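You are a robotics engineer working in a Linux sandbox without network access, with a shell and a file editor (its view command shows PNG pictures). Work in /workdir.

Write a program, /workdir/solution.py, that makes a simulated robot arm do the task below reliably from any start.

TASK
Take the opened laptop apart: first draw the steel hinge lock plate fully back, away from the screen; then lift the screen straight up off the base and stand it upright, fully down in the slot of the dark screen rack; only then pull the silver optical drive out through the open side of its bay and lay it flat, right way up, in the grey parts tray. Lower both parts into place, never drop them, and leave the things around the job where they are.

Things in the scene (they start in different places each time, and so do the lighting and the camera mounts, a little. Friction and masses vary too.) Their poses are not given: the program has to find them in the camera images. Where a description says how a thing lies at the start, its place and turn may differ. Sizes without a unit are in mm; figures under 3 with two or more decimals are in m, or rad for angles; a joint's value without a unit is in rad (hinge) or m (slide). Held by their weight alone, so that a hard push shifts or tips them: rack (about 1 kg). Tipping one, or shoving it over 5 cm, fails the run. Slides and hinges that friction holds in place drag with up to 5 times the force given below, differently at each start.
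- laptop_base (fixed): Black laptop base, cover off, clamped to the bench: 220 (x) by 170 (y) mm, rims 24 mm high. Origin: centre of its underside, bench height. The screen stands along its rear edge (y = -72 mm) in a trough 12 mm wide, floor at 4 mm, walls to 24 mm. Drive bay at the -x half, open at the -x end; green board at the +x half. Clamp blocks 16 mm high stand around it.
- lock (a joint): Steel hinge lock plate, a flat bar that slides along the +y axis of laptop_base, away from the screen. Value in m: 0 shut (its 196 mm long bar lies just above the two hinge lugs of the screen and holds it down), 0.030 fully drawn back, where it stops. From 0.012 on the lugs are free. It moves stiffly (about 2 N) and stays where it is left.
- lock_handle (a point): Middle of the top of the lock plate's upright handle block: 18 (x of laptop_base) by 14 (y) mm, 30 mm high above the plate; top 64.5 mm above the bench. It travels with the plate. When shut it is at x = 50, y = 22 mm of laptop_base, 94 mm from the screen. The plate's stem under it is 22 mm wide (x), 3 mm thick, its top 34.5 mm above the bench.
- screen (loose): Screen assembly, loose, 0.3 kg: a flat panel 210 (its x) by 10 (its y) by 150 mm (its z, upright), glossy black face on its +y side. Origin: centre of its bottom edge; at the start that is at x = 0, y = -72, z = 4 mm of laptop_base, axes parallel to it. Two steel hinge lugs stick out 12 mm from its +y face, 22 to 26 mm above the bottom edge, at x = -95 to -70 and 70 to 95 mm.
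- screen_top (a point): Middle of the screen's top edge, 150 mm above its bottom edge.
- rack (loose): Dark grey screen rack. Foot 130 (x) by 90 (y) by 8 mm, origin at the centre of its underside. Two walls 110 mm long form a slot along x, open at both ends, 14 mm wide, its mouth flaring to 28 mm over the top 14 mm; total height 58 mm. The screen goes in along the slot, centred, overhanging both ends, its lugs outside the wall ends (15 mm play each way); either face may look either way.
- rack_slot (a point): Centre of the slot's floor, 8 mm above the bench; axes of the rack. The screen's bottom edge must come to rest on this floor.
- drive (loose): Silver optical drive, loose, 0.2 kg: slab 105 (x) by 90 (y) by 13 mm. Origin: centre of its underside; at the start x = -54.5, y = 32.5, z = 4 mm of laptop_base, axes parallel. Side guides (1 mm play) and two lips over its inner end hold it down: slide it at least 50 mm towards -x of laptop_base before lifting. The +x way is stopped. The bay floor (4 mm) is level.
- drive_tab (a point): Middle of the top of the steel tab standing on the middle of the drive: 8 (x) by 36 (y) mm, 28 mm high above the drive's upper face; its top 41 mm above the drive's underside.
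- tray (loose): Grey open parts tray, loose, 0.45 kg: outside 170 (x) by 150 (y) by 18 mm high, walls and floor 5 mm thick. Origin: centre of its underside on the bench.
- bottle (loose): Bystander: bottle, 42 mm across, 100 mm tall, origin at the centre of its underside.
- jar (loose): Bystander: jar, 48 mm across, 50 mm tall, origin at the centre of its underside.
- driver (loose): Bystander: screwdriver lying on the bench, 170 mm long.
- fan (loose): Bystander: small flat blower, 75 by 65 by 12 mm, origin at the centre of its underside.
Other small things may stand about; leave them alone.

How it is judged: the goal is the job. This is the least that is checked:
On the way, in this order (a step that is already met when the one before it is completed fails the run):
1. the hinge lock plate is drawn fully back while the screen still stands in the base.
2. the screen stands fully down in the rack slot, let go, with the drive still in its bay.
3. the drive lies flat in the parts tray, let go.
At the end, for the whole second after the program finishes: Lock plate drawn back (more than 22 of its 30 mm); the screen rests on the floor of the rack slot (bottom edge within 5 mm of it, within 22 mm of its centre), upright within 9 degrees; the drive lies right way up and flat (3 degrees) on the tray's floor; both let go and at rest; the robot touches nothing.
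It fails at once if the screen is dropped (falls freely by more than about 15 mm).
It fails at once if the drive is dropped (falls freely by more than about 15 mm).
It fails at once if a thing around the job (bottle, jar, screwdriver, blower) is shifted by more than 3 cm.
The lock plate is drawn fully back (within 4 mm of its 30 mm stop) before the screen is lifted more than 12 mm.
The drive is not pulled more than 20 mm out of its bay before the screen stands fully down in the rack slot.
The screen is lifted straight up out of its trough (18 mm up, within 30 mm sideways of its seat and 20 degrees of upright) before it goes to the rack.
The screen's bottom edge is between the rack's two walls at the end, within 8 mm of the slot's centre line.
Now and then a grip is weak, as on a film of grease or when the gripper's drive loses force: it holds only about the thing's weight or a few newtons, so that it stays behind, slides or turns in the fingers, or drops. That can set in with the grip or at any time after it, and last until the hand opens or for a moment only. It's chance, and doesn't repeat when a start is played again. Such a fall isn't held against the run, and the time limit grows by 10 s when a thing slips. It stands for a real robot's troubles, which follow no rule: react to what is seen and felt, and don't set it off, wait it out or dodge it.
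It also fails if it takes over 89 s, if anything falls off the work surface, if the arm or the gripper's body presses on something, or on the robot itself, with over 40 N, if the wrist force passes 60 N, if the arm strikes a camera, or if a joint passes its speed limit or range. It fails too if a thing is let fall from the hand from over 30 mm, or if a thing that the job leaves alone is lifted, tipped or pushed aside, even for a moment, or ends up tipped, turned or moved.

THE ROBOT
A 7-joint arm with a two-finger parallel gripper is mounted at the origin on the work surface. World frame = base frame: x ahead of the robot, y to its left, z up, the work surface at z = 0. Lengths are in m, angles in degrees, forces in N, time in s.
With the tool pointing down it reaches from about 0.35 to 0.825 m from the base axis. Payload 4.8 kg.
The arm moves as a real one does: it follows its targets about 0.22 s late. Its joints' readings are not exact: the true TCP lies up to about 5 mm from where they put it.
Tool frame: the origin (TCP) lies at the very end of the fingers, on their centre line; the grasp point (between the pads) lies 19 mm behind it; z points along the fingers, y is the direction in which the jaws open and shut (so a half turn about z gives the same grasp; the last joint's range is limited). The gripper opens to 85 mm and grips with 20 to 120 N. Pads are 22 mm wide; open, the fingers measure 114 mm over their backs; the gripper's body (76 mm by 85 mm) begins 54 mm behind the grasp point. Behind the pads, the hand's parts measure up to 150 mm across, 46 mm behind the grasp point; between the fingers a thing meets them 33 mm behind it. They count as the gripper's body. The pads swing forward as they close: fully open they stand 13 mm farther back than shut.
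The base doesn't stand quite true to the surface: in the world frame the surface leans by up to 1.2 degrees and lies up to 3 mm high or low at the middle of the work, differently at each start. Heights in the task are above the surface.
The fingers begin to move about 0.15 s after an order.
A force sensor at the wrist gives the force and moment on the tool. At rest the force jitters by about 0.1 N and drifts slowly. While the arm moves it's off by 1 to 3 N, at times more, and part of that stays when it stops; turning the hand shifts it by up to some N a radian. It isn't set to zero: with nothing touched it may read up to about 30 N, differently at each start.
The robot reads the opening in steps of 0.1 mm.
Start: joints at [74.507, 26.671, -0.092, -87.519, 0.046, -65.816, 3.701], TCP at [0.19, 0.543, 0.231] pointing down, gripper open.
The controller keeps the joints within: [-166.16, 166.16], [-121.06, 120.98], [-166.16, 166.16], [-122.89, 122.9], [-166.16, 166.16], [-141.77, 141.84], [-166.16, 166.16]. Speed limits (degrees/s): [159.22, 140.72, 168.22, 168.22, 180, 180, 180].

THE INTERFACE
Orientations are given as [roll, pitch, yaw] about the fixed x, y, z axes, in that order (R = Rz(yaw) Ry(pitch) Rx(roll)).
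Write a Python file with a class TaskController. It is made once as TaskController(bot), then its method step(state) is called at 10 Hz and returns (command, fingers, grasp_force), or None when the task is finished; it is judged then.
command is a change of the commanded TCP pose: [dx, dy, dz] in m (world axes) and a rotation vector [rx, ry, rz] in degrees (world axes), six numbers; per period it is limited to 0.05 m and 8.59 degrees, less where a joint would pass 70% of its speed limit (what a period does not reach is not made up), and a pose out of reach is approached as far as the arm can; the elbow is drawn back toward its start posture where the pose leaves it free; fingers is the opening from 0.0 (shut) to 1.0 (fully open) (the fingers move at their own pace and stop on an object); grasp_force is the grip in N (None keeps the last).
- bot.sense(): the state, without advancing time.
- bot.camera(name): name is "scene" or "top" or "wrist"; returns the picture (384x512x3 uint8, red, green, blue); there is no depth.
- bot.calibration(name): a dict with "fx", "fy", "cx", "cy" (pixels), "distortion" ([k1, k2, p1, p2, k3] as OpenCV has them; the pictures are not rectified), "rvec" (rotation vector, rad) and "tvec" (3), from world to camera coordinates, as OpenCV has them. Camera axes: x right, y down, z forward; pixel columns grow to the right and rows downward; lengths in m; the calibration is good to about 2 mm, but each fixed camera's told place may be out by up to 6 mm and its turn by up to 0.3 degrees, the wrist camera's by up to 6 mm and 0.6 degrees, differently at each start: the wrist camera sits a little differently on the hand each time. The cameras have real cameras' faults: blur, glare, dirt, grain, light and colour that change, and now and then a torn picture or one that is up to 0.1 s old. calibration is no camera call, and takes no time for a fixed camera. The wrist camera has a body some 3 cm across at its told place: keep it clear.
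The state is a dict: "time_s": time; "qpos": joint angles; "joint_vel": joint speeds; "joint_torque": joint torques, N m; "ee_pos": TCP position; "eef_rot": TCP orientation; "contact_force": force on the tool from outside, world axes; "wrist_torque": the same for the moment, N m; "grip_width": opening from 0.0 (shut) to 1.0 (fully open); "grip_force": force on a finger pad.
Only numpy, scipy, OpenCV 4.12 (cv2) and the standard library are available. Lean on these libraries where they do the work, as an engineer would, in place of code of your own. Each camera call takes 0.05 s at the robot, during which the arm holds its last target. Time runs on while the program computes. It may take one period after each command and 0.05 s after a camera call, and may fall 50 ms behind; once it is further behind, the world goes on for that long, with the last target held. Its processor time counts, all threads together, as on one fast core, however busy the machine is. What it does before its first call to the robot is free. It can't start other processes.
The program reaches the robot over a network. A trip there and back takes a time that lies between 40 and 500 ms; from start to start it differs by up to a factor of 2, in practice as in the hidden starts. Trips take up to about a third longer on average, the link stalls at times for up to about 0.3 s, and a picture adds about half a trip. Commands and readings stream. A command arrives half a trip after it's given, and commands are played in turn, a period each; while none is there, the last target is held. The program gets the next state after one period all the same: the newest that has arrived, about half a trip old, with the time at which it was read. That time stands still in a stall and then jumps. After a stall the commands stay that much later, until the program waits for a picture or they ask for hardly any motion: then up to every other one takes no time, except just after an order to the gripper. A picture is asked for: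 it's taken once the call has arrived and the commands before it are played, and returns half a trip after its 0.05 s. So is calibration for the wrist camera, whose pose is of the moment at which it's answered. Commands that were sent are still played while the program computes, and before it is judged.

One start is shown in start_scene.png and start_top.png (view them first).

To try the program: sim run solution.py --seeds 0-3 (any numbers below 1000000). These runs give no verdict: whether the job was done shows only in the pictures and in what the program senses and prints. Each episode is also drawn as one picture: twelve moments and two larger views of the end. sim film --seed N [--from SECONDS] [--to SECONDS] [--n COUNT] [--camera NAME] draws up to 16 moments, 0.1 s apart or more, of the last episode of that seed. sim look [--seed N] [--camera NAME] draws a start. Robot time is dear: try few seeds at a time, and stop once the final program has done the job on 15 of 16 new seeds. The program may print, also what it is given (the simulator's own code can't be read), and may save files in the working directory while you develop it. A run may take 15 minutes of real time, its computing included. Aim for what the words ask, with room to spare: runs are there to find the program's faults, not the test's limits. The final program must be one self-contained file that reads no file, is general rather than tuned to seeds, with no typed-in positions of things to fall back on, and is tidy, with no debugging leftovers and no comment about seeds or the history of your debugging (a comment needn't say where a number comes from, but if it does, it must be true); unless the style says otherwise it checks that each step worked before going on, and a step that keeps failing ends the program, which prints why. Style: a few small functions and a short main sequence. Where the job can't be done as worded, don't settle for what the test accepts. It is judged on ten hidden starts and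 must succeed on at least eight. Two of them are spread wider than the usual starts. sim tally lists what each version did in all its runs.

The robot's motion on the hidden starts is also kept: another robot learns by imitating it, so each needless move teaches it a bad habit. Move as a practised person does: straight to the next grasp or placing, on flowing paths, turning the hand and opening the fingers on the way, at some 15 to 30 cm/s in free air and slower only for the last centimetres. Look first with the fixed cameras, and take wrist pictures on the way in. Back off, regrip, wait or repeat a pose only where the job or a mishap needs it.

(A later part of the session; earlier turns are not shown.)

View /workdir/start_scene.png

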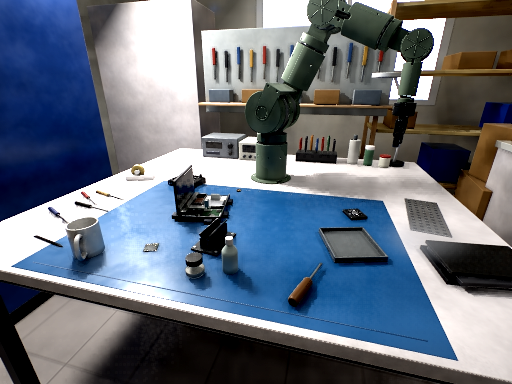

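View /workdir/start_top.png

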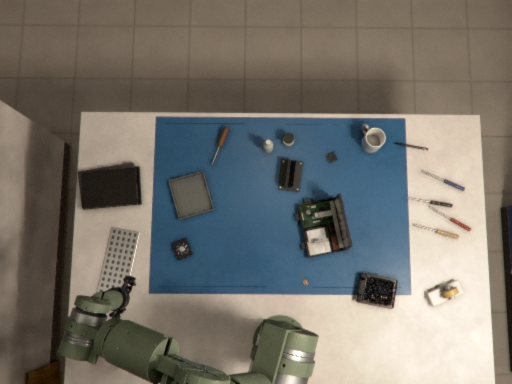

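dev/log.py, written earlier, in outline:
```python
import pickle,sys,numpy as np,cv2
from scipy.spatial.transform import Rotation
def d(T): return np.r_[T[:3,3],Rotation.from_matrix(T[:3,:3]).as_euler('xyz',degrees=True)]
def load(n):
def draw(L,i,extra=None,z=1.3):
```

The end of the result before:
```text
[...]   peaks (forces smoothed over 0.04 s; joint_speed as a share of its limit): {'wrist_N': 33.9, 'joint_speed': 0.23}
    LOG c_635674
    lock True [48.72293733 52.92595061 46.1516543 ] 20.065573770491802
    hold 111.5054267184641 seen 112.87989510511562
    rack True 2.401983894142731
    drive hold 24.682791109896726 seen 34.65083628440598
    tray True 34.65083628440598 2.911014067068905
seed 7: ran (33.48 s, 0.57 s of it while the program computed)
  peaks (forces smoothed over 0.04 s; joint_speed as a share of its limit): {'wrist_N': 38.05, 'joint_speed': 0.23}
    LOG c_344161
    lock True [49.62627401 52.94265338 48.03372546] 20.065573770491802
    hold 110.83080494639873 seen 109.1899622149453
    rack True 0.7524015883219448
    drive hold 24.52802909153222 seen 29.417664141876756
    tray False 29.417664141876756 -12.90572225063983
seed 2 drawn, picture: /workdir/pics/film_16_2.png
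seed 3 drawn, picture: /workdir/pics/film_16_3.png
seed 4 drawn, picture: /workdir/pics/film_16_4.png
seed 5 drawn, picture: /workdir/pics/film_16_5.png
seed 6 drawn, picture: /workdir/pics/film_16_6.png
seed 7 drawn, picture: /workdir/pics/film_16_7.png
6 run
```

```bash
cd /workdir; cat > dev/t3.py <<'E'
from log import *
tag=sys.argv[1];ims=[]
for s in sys.argv[3:]:
    L=load(f'{tag}_s{s}')
    for i in eval(sys.argv[2]):
        ims.append(draw(L,i,z=1.3) if i<len(L['pics']) else ims[0]*0)
sheet(ims)
E
python3 dev/t3.py c "[6]" 2 3 4 5 6 7; cp /tmp/a.png /tmp/b.png;  python3 dev/t3.py c "[3]" 2 3 4 5 6 7
```

View /tmp/b.png

View /tmp/a.png

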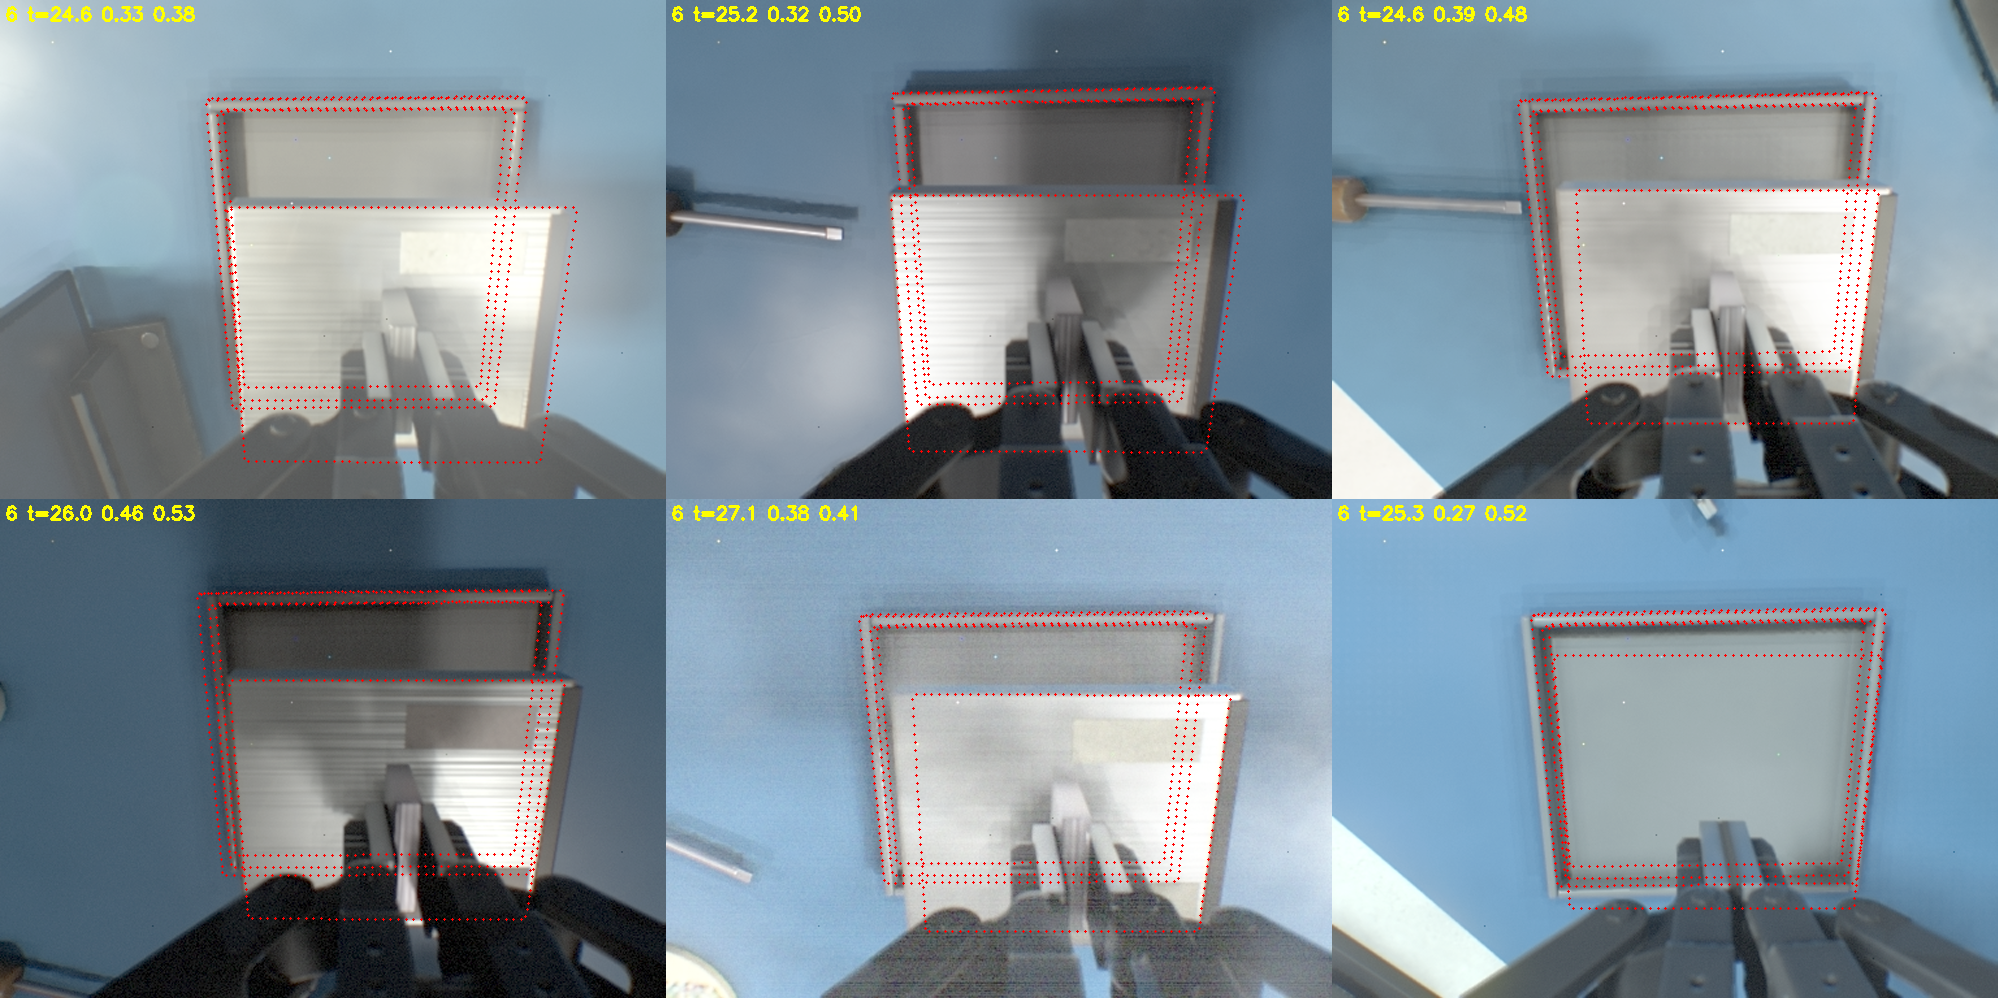

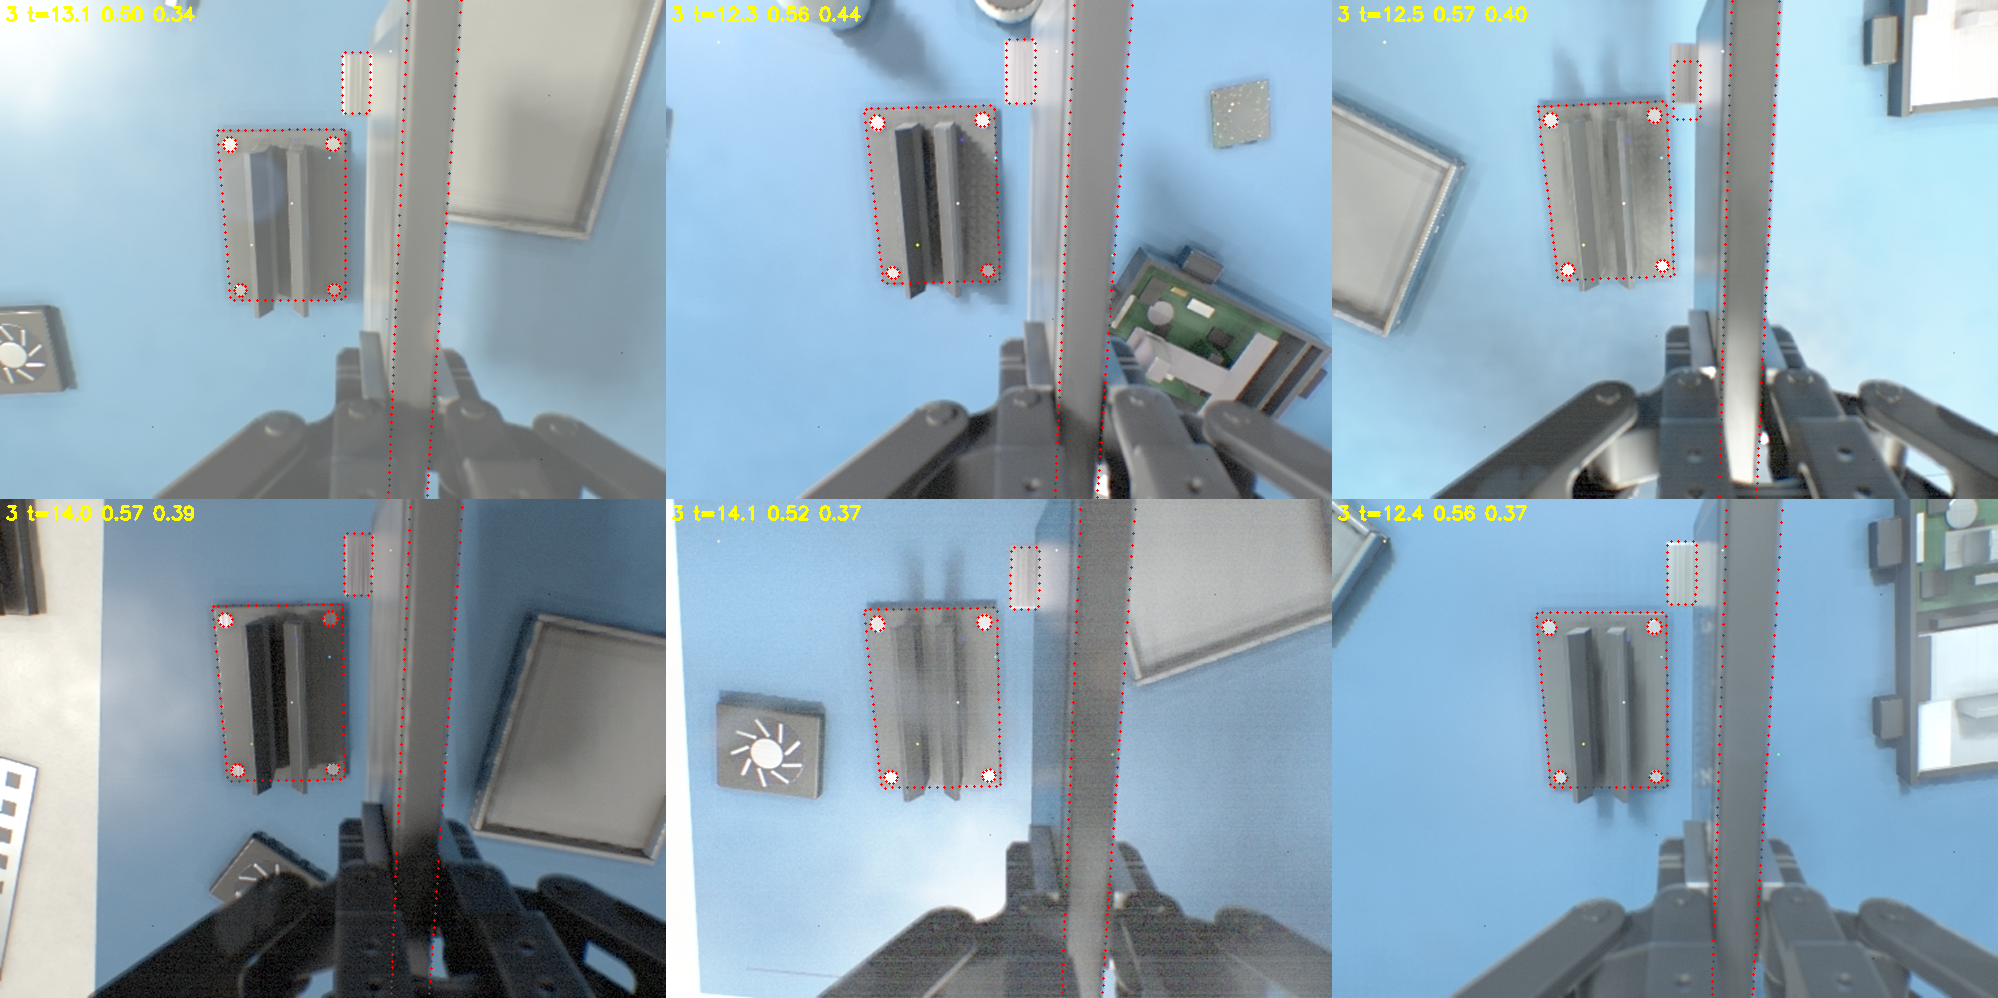

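```bash
cd /workdir; python3 dev/log.py c_s7 19.5 25 | tail -n +10 | cut -c1-120; sim film --seed 7 --from 20.5 --to 24.5 --n 12 --camera wrist
```

```text
6 t25.3 4 [616.3 356.8  -4.5   0.0   0.0  50.7] moved [-2.0  8.5 -4.5  0.0  0.0  1.0] 0.52
19.51 [ 527.1 -161.9   27.1  -79.3] err [ 2.1 -1.1 54.4] F [-1.5  0.4 -1.0] w 34.0 g 0 glide
19.61 [ 527.1 -161.9   24.2  -79.3] err [ 0.3 -0.8 36.2] F [ 0.2 -0.2 -0.7] w 34.0 g 0 glide
19.71 [ 527.1 -161.9   23.6  -79.3] err [-0.9 -0.4 20.7] F [ 0.1 -0.7 -0.6] w 34.0 g 0 glide
19.81 [ 525.1 -162.3   23.6  -79.3] err [ 1.0  0.4 10.3] F [-0.6 -0.6 -0.5] w 34.0 g 0 glide
19.91 [ 519.2 -163.4   23.6  -79.3] err [7.5 2.1 5.0] F [-0.4 -0.3 -0.5] w 34.0 g 0 glide
20.01 [ 511.3 -164.9   23.6  -79.3] err [16.2  3.9  3.1] F [-0.4 -0.4  0.4] w 34.0 g 0 glide
20.10 [ 503.5 -166.3   23.6  -79.3] err [23.1  4.8  1.7] F [-0.2  0.2  0.3] w 23.2 g 0 glide
20.21 [ 495.6 -167.8   23.6  -79.3] err [26.1  5.6 -0.9] F [0.8 1.2 0.5] w 12.0 g 0 glide
20.31 [ 487.8 -169.3   23.6  -79.3] err [26.8  6.0 -2.0] F [-0.6 -0.0 -0.3] w 12.0 g 0 glide
20.41 [ 480.6 -170.6   23.6  -79.3] err [26.7  5.8 -1.0] F [-0.3  0.5 -0.4] w 12.0 g 0 glide
20.51 [ 476.2 -171.5   23.6  -79.3] err [24.6  4.9  0.9] F [-0.3 -0.8 -0.5] w 12.0 g 0 glide
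20.61 [ 475.0 -171.7   23.6  -79.3] err [18.9  3.6  1.9] F [ 0.4 -0.6 -0.2] w 12.0 g 0 glide
20.71 [ 473.5 -172.0   23.6  -79.3] err [13.0  2.5  1.8] F [-0.3 -0.7 -0.1] w 12.0 g 0 glide
20.81 [ 470.6 -172.5   23.6  -79.3] err [9.8 2.1 1.3] F [0.3 0.0 0.7] w 12.0 g 0 glide
20.90 [ 467.6 -173.1   23.6  -79.3] err [9.4 2.1 1.0] F [-0.1  0.3  0.7] w 12.0 g 0 glide
21.01 [ 466.1 -173.4   23.6  -79.3] err [9.2 1.9 0.7] F [ 1.9  1.4 14.9] w 7.4 g 25 glide
21.11 [ 466.1 -173.4   23.6  -79.3] err [7.6 1.5 0.7] F [ 2.2  1.5 12.8] w 7.4 g 24 glide
21.21 [ 466.1 -173.4   24.1  -79.3] err [4.5 1.1 0.1] F [ 0.7 -0.4  2.7] w 7.4 g 23 glide
21.31 [ 466.1 -173.4   25.7  -79.3] err [ 1.6  0.8 -1.7] F [ 0.4 -0.1  1.5] w 7.4 g 23 glide
21.41 [ 466.1 -173.4   29.1  -79.3] err [ 0.3  0.6 -4.9] F [-0.0 -0.3 -0.2] w 7.4 g 23 glide
21.51 [ 466.1 -173.4   33.6  -79.3] err [ 0.2  0.5 -9.2] F [-0.1 -0.2 -1.3] w 7.4 g 22 glide
21.61 [ 466.1 -173.4   40.6  -79.3] err [  0.5   0.3 -15.4] F [-0.2 -0.3 -2.4] w 7.4 g 22 glide
21.71 [ 466.1 -173.4   53.2  -79.3] err [  1.7  -0.3 -25.9] F [ 0.5 -1.0 -1.9] w 7.4 g 20 glide
21.81 [ 466.1 -173.4   73.6  -79.3] err [  0.5   0.2 -42.5] F [-0.3 -0.8 -1.8] w 7.4 g 18 glide
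21.91 [ 466.1 -173.4   99.6  -79.3] err [ -0.9   0.8 -63.0] F [ 0.4 -0.3 -1.4] w 7.4 g 13 glide
22.01 [ 466.1 -173.4  127.6  -79.3] err [ -3.7   2.0 -82.5] F [-0.4  0.1 -0.0] w 0.4 g 0 glide
22.11 [ 466.1 -173.4  155.6  -79.3] err [ -6.7   2.6 -96.5] F [-0.1 -1.0 -0.2] w 0.0 g 0 glide
22.21 [ 466.7 -171.4  181.6  -79.2] err [  -7.1   -0.2 -101.1] F [-0.9  0.7  0.3] w 0.0 g 0 glide
22.31 [ 469.2 -163.2  201.0  -78.6] err [ -8.2  -8.9 -94.5] F [-0.0 -1.0  0.4] w 0.0 g 0 glide
22.41 [ 474.3 -146.2  211.3  -77.3] err [-12.1 -25.8 -76.8] F [ 1.3 -0.9  0.2] w 0.0 g 0 glide
22.51 [ 481.4 -122.4  214.4  -75.6] err [-17.8 -48.7 -52.6] F [-0.5 -1.1  0.7] w 0.0 g 0 glide
22.61 [489.4 -95.8 214.7 -73.6] err [-23.8 -71.5 -29.4] F [-0.1 -2.2  1.7] w 0.0 g 0 glide
22.71 [497.5 -69.0 214.7 -71.6] err [-28.8 -89.4 -12.4] F [-0.0 -1.8  0.4] w 0.0 g 0 glide
22.81 [505.5 -42.2 214.7 -69.6] err [-30.3 -97.2  -3.5] F [ 0.3 -0.1  0.5] w 0.0 g 0 glide
22.91 [513.6 -15.3 214.8 -67.6] err [-30.8 -99.4  -0.8] F [-0.4  0.9  0.4] w 0.0 g 0 glide
23.01 [521.6  11.5 214.8 -65.6] err [ -31.8 -100.5   -0.5] F [-0.8 -0.8 -1.4] w 0.0 g 0 glide
23.11 [529.7  38.3 214.8 -63.6] err [ -32.1 -101.1    0.6] F [-0.5 -0.0 -0.8] w 0.0 g 0 glide
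23.21 [537.7  65.1 214.8 -61.7] err [ -31.7 -101.5    2.7] F [0.9 1.2 0.7] w 0.0 g 0 glide
23.31 [545.8  91.9 214.8 -59.7] err [ -31.3 -101.7    4.1] F [-1.3 -0.8 -1.1] w 0.0 g 0 glide
23.41 [553.8 118.8 214.8 -57.7] err [ -31.3 -101.9    4.3] F [ 0.5 -0.9 -0.6] w 0.0 g 0 glide
23.51 [561.9 145.6 214.9 -55.7] err [ -31.4 -102.1    4.0] F [-0.1 -0.6 -0.7] w 0.0 g 0 glide
23.61 [569.9 172.4 214.9 -53.7] err [ -31.5 -102.3    3.8] F [ 0.5 -0.3  1.2] w 0.0 g 0 glide
23.71 [578.0 199.2 214.9 -51.7] err [ -31.3 -102.4    3.8] F [-0.6 -0.6  0.7] w 0.0 g 0 glide
23.80 [586.0 226.0 214.9 -49.7] err [ -31.6 -104.5    3.8] F [-0.5 -0.3 -1.3] w 0.0 g 0 glide
23.91 [594.0 252.9 214.9 -47.7] err [ -31.0 -102.4    3.7] F [-0.1 -0.7 -1.0] w 0.0 g 0 glide
24.01 [602.1 279.7 215.0 -45.7] err [ -31.0 -102.5    3.7] F [-0.2 -0.4 -0.4] w 0.0 g 0 glide
24.11 [610.0 305.9 214.3 -43.8] err [ -30.7 -102.0    4.5] F [ 0.3 -0.8  0.2] w 0.0 g 0 glide
24.21 [616.8 328.6 210.1 -42.1] err [-29.4 -97.9   8.9] F [ 0.4 -1.5  1.3] w 0.0 g 0 glide
24.31 [621.4 344.1 198.3 -41.0] err [-25.9 -86.6  20.8] F [ 1.1 -0.6  2.3] w 0.0 g 0 glide
24.41 [623.6 351.2 177.7 -40.4] err [-19.9 -67.2  41.0] F [-0.1  0.3 -0.1] w 0.0 g 0 glide
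24.51 [624.1 352.8 153.4 -40.3] err [-12.5 -44.0  62.6] F [ 0.1 -0.3  0.5] w 0.0 g 0 glide
24.61 [624.1 352.8 133.9 -40.3] err [ -6.1 -23.7  74.1] F [0.4 0.4 0.3] w 0.0 g 0 glide
24.71 [624.1 352.8 123.5 -40.3] err [ -4.2 -12.3  69.4] F [-1.4 -1.4  1.0] w 0.0 g 0 glide
24.81 [624.1 352.8 120.3 -40.3] err [-0.7 -2.8 52.7] F [-0.8  0.1 -0.0] w 0.0 g 0 glide
24.91 [624.1 352.8 120.0 -40.3] err [ 1.5  2.5 34.1] F [ 0.1 -0.1 -0.1] w 0.0 g 0 glide
picture: /workdir/pics/part_1_7.png
```

View /workdir/pics/part_1_7.png

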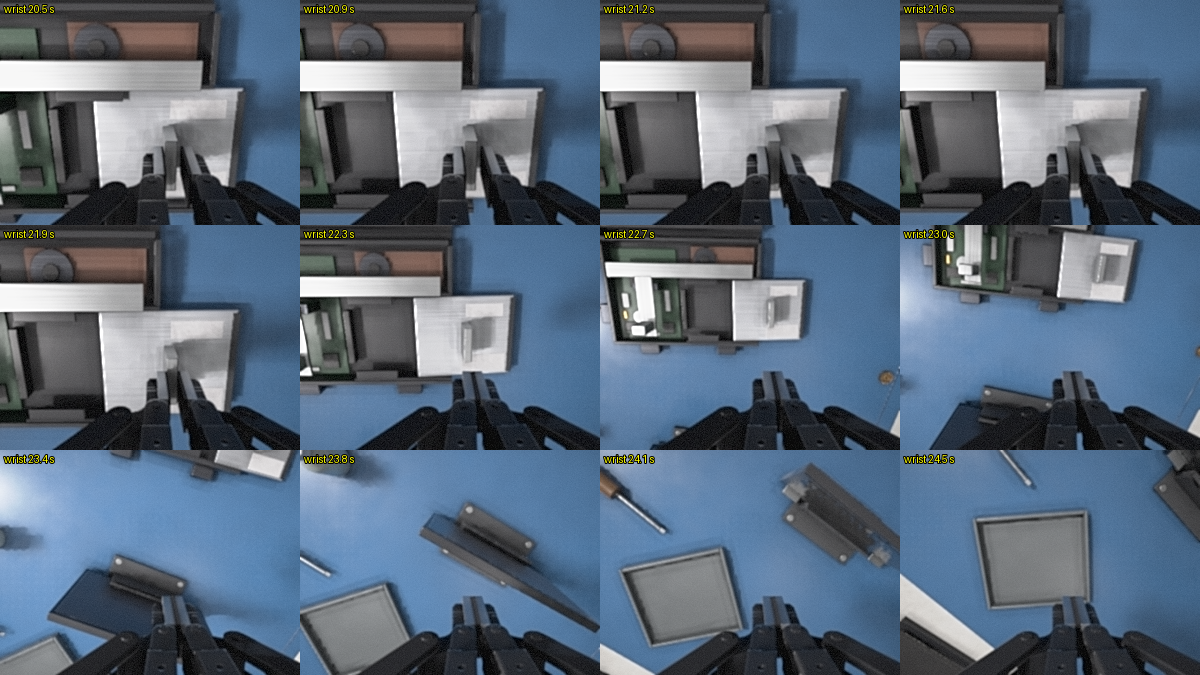

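```bash
cd /workdir; cat > dev/t4.py <<'E'
from log import *
np.set_printoptions(precision=2)
runs=['b_s1']+[f'c_s{i}' for i in range(2,8)]
SC=S.moved([(S.box(-105,105,-5,5,150,150),S.different)]+[(S.box(70,95,5,17,26,26),S.different)]*3,0,0,-129)
rect=[]
for n in runs:
    L=load(n);F=L['fits']
    def V(i): return S.View(*L['pics'][i][:3])
    m0=L['pics'][1][2];F0=F[3][4];mount=m0@F0
    F1,q=S.fit(V(1),S.PADS,F0,(1.5,1.5,1.5,0,0,1.2))
    out=[]
    for Fx in (F0,F1):
        v=V(3);tool=np.linalg.inv(v.to_camera)@mount;v.to_camera=m0@Fx
        T0=S.pose((0,0,-19),(180,0,0));T,q=S.fit(v,SC,T0,(0,.6,12,0,5,1));out+=[d(np.linalg.inv(T0)@T)[[1,2,4,5]],round(q,2)]
    print(n,d(F1),*out)
    if n not in('c_s7',):
        v=V(6);v.to_camera=m0@F1;T0=S.pose((0,0,24 if n!='b_s1' else 16),(180,0,90))
        X,Y=np.meshgrid(np.arange(-70,70,.25),np.arange(-60,55,.25))
        uv=v.project(T0,np.c_[X.ravel(),Y.ravel(),0*X.ravel()+13]).reshape(X.shape+(2,)).astype('f4');im=L['pics'][6][0]
        g=cv2.remap((255*(im/np.percentile(im,99.5)).clip(0,1)**.8).astype('u1')[...,::-1].copy(),uv,None,cv2.INTER_CUBIC)
        for x in range(-70,70,10):
            for y in range(-60,55,10): cv2.circle(g,((x+70)*4,(y+60)*4),1 if x and y else 2,(0,0,255),-1)
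        rect.append(g)
sheet(rect)
E
python3 dev/t4.py
```

View /tmp/a.png

```text
b_s1 [-4.71 -3.49 -2.39  0.00  0.00 -0.57] [-0.28  0.75  0.71  0.39] 0.46 [-0.48  0.69  0.54 -0.11] 0.46
c_s2 [-7.05  1.34 -1.48  0.00  0.00  0.10] [ 0.40 -1.50 -0.19 -0.17] 0.41 [ 0.23 -2.94 -0.34 -0.10] 0.4
c_s3 [-2.00  0.81 -4.24  0.00  0.00 -0.52] [ 0.34  3.12 -0.20  0.12] 0.42 [ 0.16  3.21 -0.24 -0.23] 0.42
c_s4 [-1.49  0.35  3.19  0.00  0.00 -1.15] [-0.50 -3.39  0.44  0.53] 0.45 [-0.70 -3.15  0.19 -0.62] 0.45
c_s5 [1.69 1.98 0.35 0.00 0.00 0.06] [ 0.10 -2.28  0.29 -0.13] 0.43 [ 0.23 -1.47  0.29 -0.15] 0.43
c_s6 [-2.49  2.39 -5.63  0.00  0.00 -0.73] [-0.06 -1.17  1.10  0.33] 0.41 [-0.62 -1.95  0.81 -0.04] 0.42
c_s7 [-2.44 -1.15 -3.02  0.00  0.00 -0.66] [-0.20  0.84  0.10  0.56] 0.4 [-0.28  1.08  0.05 -0.07] 0.4
```

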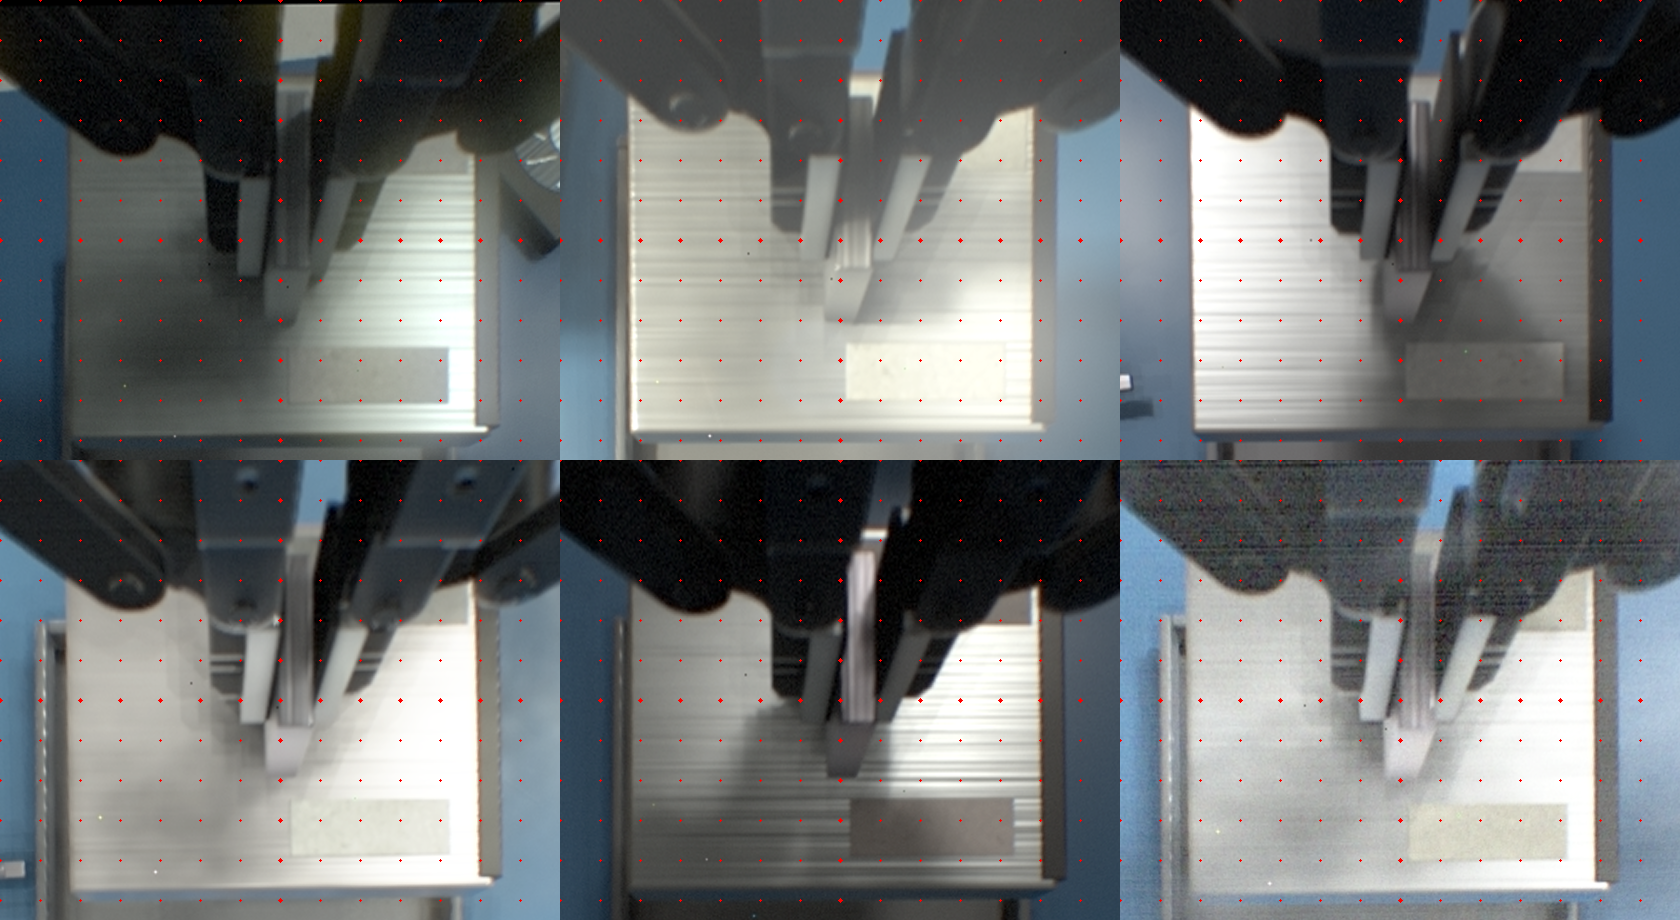

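```bash
cd /workdir; cat > dev/t5.py <<'E'
from log import *
np.set_printoptions(precision=2)
runs=['b_s1']+[f'c_s{i}' for i in range(2,8)]
B=S.box
parts={'hull':[(B(-110,110,-85,85,0,24),S.less_blue)],'drv':[(B(-103,-50,-12.5,77.5,17,17),S.brighter),(B(-50,-2,-6.5,71.5,17,17),S.brighter)],
'bar':[(B(-98,98,-35,-17,31.5,34.5),S.brighter)],'stem':[(B(39,61,-17,66,31.5,34.5),S.brighter)]}
R={k:[] for k in parts}
for n in runs:
    L=load(n);F=L['fits']
    v=S.View(*L['pics'][5][:3]);T=[f for f in F if f[0]==5][0][4]
    T,q=S.fit(v,sum(parts.values(),[]),T,(1.5,1.5,2,1.5,1.5,.3),5)
    print(n,d(T),d([f for f in F if f[0]==2][0][4]))
    for k,m in parts.items(): R[k].append(d(np.linalg.inv(T)@S.fit(v,m,T,(2.5,2.5,0,0,0,0))[0])[:2])
    # per-edge residuals
    for k,m in parts.items():
        for j,(sh,cue) in enumerate(m):
            P,D=S.outline(v,T,sh)
            for ax,sg in ((0,1),(0,-1),(1,1),(1,-1)):
                sel=(abs(D[:,1-ax])>.99)&(sg*(P[:,ax]-sh[:,ax].mean())>0)
                if sel.sum()<3: continue
                ds=np.arange(-3,3.01,.1);e=np.eye(3)[ax]*sg
                uv=np.stack([v.project(T,P[sel]+e*x) for x in ds],1)
                g=cue(-np.gradient(S.sample(v.rgb,uv),axis=1)).mean(0)
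                R.setdefault((k,j,ax,sg),[]).append(ds[np.convolve(g,np.ones(5),'same').argmax()]*sg)
for k,v in R.items(): print(k,np.median(v,0),np.std(v,0))
E
python3 dev/t5.py
```

```text
b_s1 [ 573.04 -120.52   -3.77   -0.51    0.90    3.18] [ 573.84 -120.09   -4.69    0.00    0.00    3.38]
c_s2 [ 605.35 -227.92   -5.07   -1.04   -0.03    7.59] [ 603.84 -227.19   -9.41    0.00    0.00    7.66]
c_s3 [ 522.55 -219.99   -5.92    0.06   -1.35  -14.75] [ 521.21 -218.69   -7.77    0.00    0.00  -14.70]
c_s4 [ 646.62 -198.24    1.65   -1.44   -0.12    0.03] [ 644.74 -197.06    0.14    0.00    0.00    0.35]
c_s5 [ 592.54 -249.92   -9.38   -0.38    0.58  -33.29] [ 593.74 -249.01   -9.59    0.00    0.00  -33.10]
c_s6 [ 563.92 -231.79    1.59   -1.26    0.41   -2.93] [ 562.45 -231.13   -0.39    0.00    0.00   -2.83]
c_s7 [ 588.30 -183.60   -3.73    0.15   -0.49   10.61] [ 586.20 -185.25   -6.72    0.00    0.00   10.76]
hull [ 0.38 -0.25] [0.29 0.28]
drv [-0.87 -0.31] [0.10 0.28]
bar [-0.46  0.04] [0.20 0.16]
stem [0.45 1.30] [0.13 1.00]
('hull', 0, 0, 1) 0.10000000000000275 0.27180425129200664
('hull', 0, 0, -1) 1.2999999999999985 0.2563479777846625
('hull', 0, 1, 1) -0.09999999999999742 0.3016958868848985
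('drv', 0, 0, 1) -1.9999999999999991 2.05694443487501
('drv', 0, 0, -1) -0.5000000000000031 0.11605769149479953
('drv', 0, 1, 1) -1.2999999999999985 0.9604420750840929
('drv', 0, 1, -1) -0.30000000000000293 0.2381904571504726
('drv', 1, 0, 1) -0.09999999999999742 0.15118578920369102
('drv', 1, 0, -1) -0.400000000000003 1.8506479835948488
('drv', 1, 1, 1) -1.5999999999999988 0.3295017884191659
('drv', 1, 1, -1) 0.9999999999999982 0.21852940772540524
('bar', 0, 0, 1) -0.3999999999999977 0.20603150145508528
('bar', 0, 0, -1) -0.10000000000000275 0.2498979383505131
('bar', 0, 1, 1) 0.20000000000000284 0.08329931278350436
('bar', 0, 1, -1) 0.3999999999999977 0.0903507902905252
('stem', 0, 0, 1) 0.10000000000000275 0.2203892660077361
('stem', 0, 0, -1) 0.799999999999998 0.14846149779161819
('stem', 0, 1, 1) 1.3000000000000043 0.1905952009160906
('stem', 0, 1, -1) -2.6645352591003757e-15 1.0928337999374453
('hull', 0, 1, -1) -1.0000000000000036 0.0
```

```bash
cd /workdir; cat > dev/t6.py <<'E'
from log import *
np.set_printoptions(precision=1)
runs=['b_s1']+[f'c_s{i}' for i in range(2,8)]
contact=[111.0,117.9,113.4,112.8,116.1,113.9,111.6];seen=[109.3,112.9,106.8,113.2,111.5,112,108.9]
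def scr(a,b,z,r=5.2): return [(S.disc(x,y,z,r),S.brighter) for x in (-a,a) for y in (-b,b)]
foot=S.RACK[:1]
for n,c,h in zip(runs,contact,seen):
    L=load(n);T0=[f for f in L['fits'] if f[0]==3][0][4];truth=T0[2,3]+c-h
    o=[]
    for i in (3,4):
        v=S.View(*L['pics'][i][:3])
        o.append(np.array([S.fit(v,m,T0,(5,5,10,0,0,1.5))[0][2,3]-truth for m in (foot,[(foot[0][0],S.different)],scr(56,36.5,9),scr(55,36,10),scr(56,36,10),foot+scr(55.5,36,10))]))
    print(n,'%.1f'%truth,*o)
E
python3 dev/t6.py
```

```text
b_s1 -4.1 [-2.8 10.4 -2.0  2.7 -1.1 -1.2] [-3.4 -1.2 -1.8  1.3 -2.4 -2.0]
c_s2 -1.2 [-4.8 -5.1 -5.9 -0.3 -4.9 -3.2] [-4.0 -3.4 -2.2  1.1 -1.9 -2.2]
c_s3 0.4 [-5.0 -3.6 -7.4 -2.4 -6.1 -4.8] [-6.7 -7.0 -6.5 -3.5 -6.0 -5.7]
c_s4 -0.9 [ 0.7  6.4 -0.4  4.2  0.2  1.9] [ 1.0 -0.2  2.5  4.9  2.7  2.3]
c_s5 2.4 [-3.2  1.5 -5.5 -1.9 -5.8 -3.1] [  9.3   9.6 -17.6 -16.5 -17.1   9.6]
c_s6 2.7 [-1.7  2.9 -1.9  3.2 -1.8 -0.5] [-2.5 -0.9  0.2  3.6 -1.1 -1.3]
c_s7 0.4 [-0.6  1.4 -4.4  1.3 -3.7 -0.4] [-2.5 -2.2 -4.1 -0.1 -5.5 -2.4]
```

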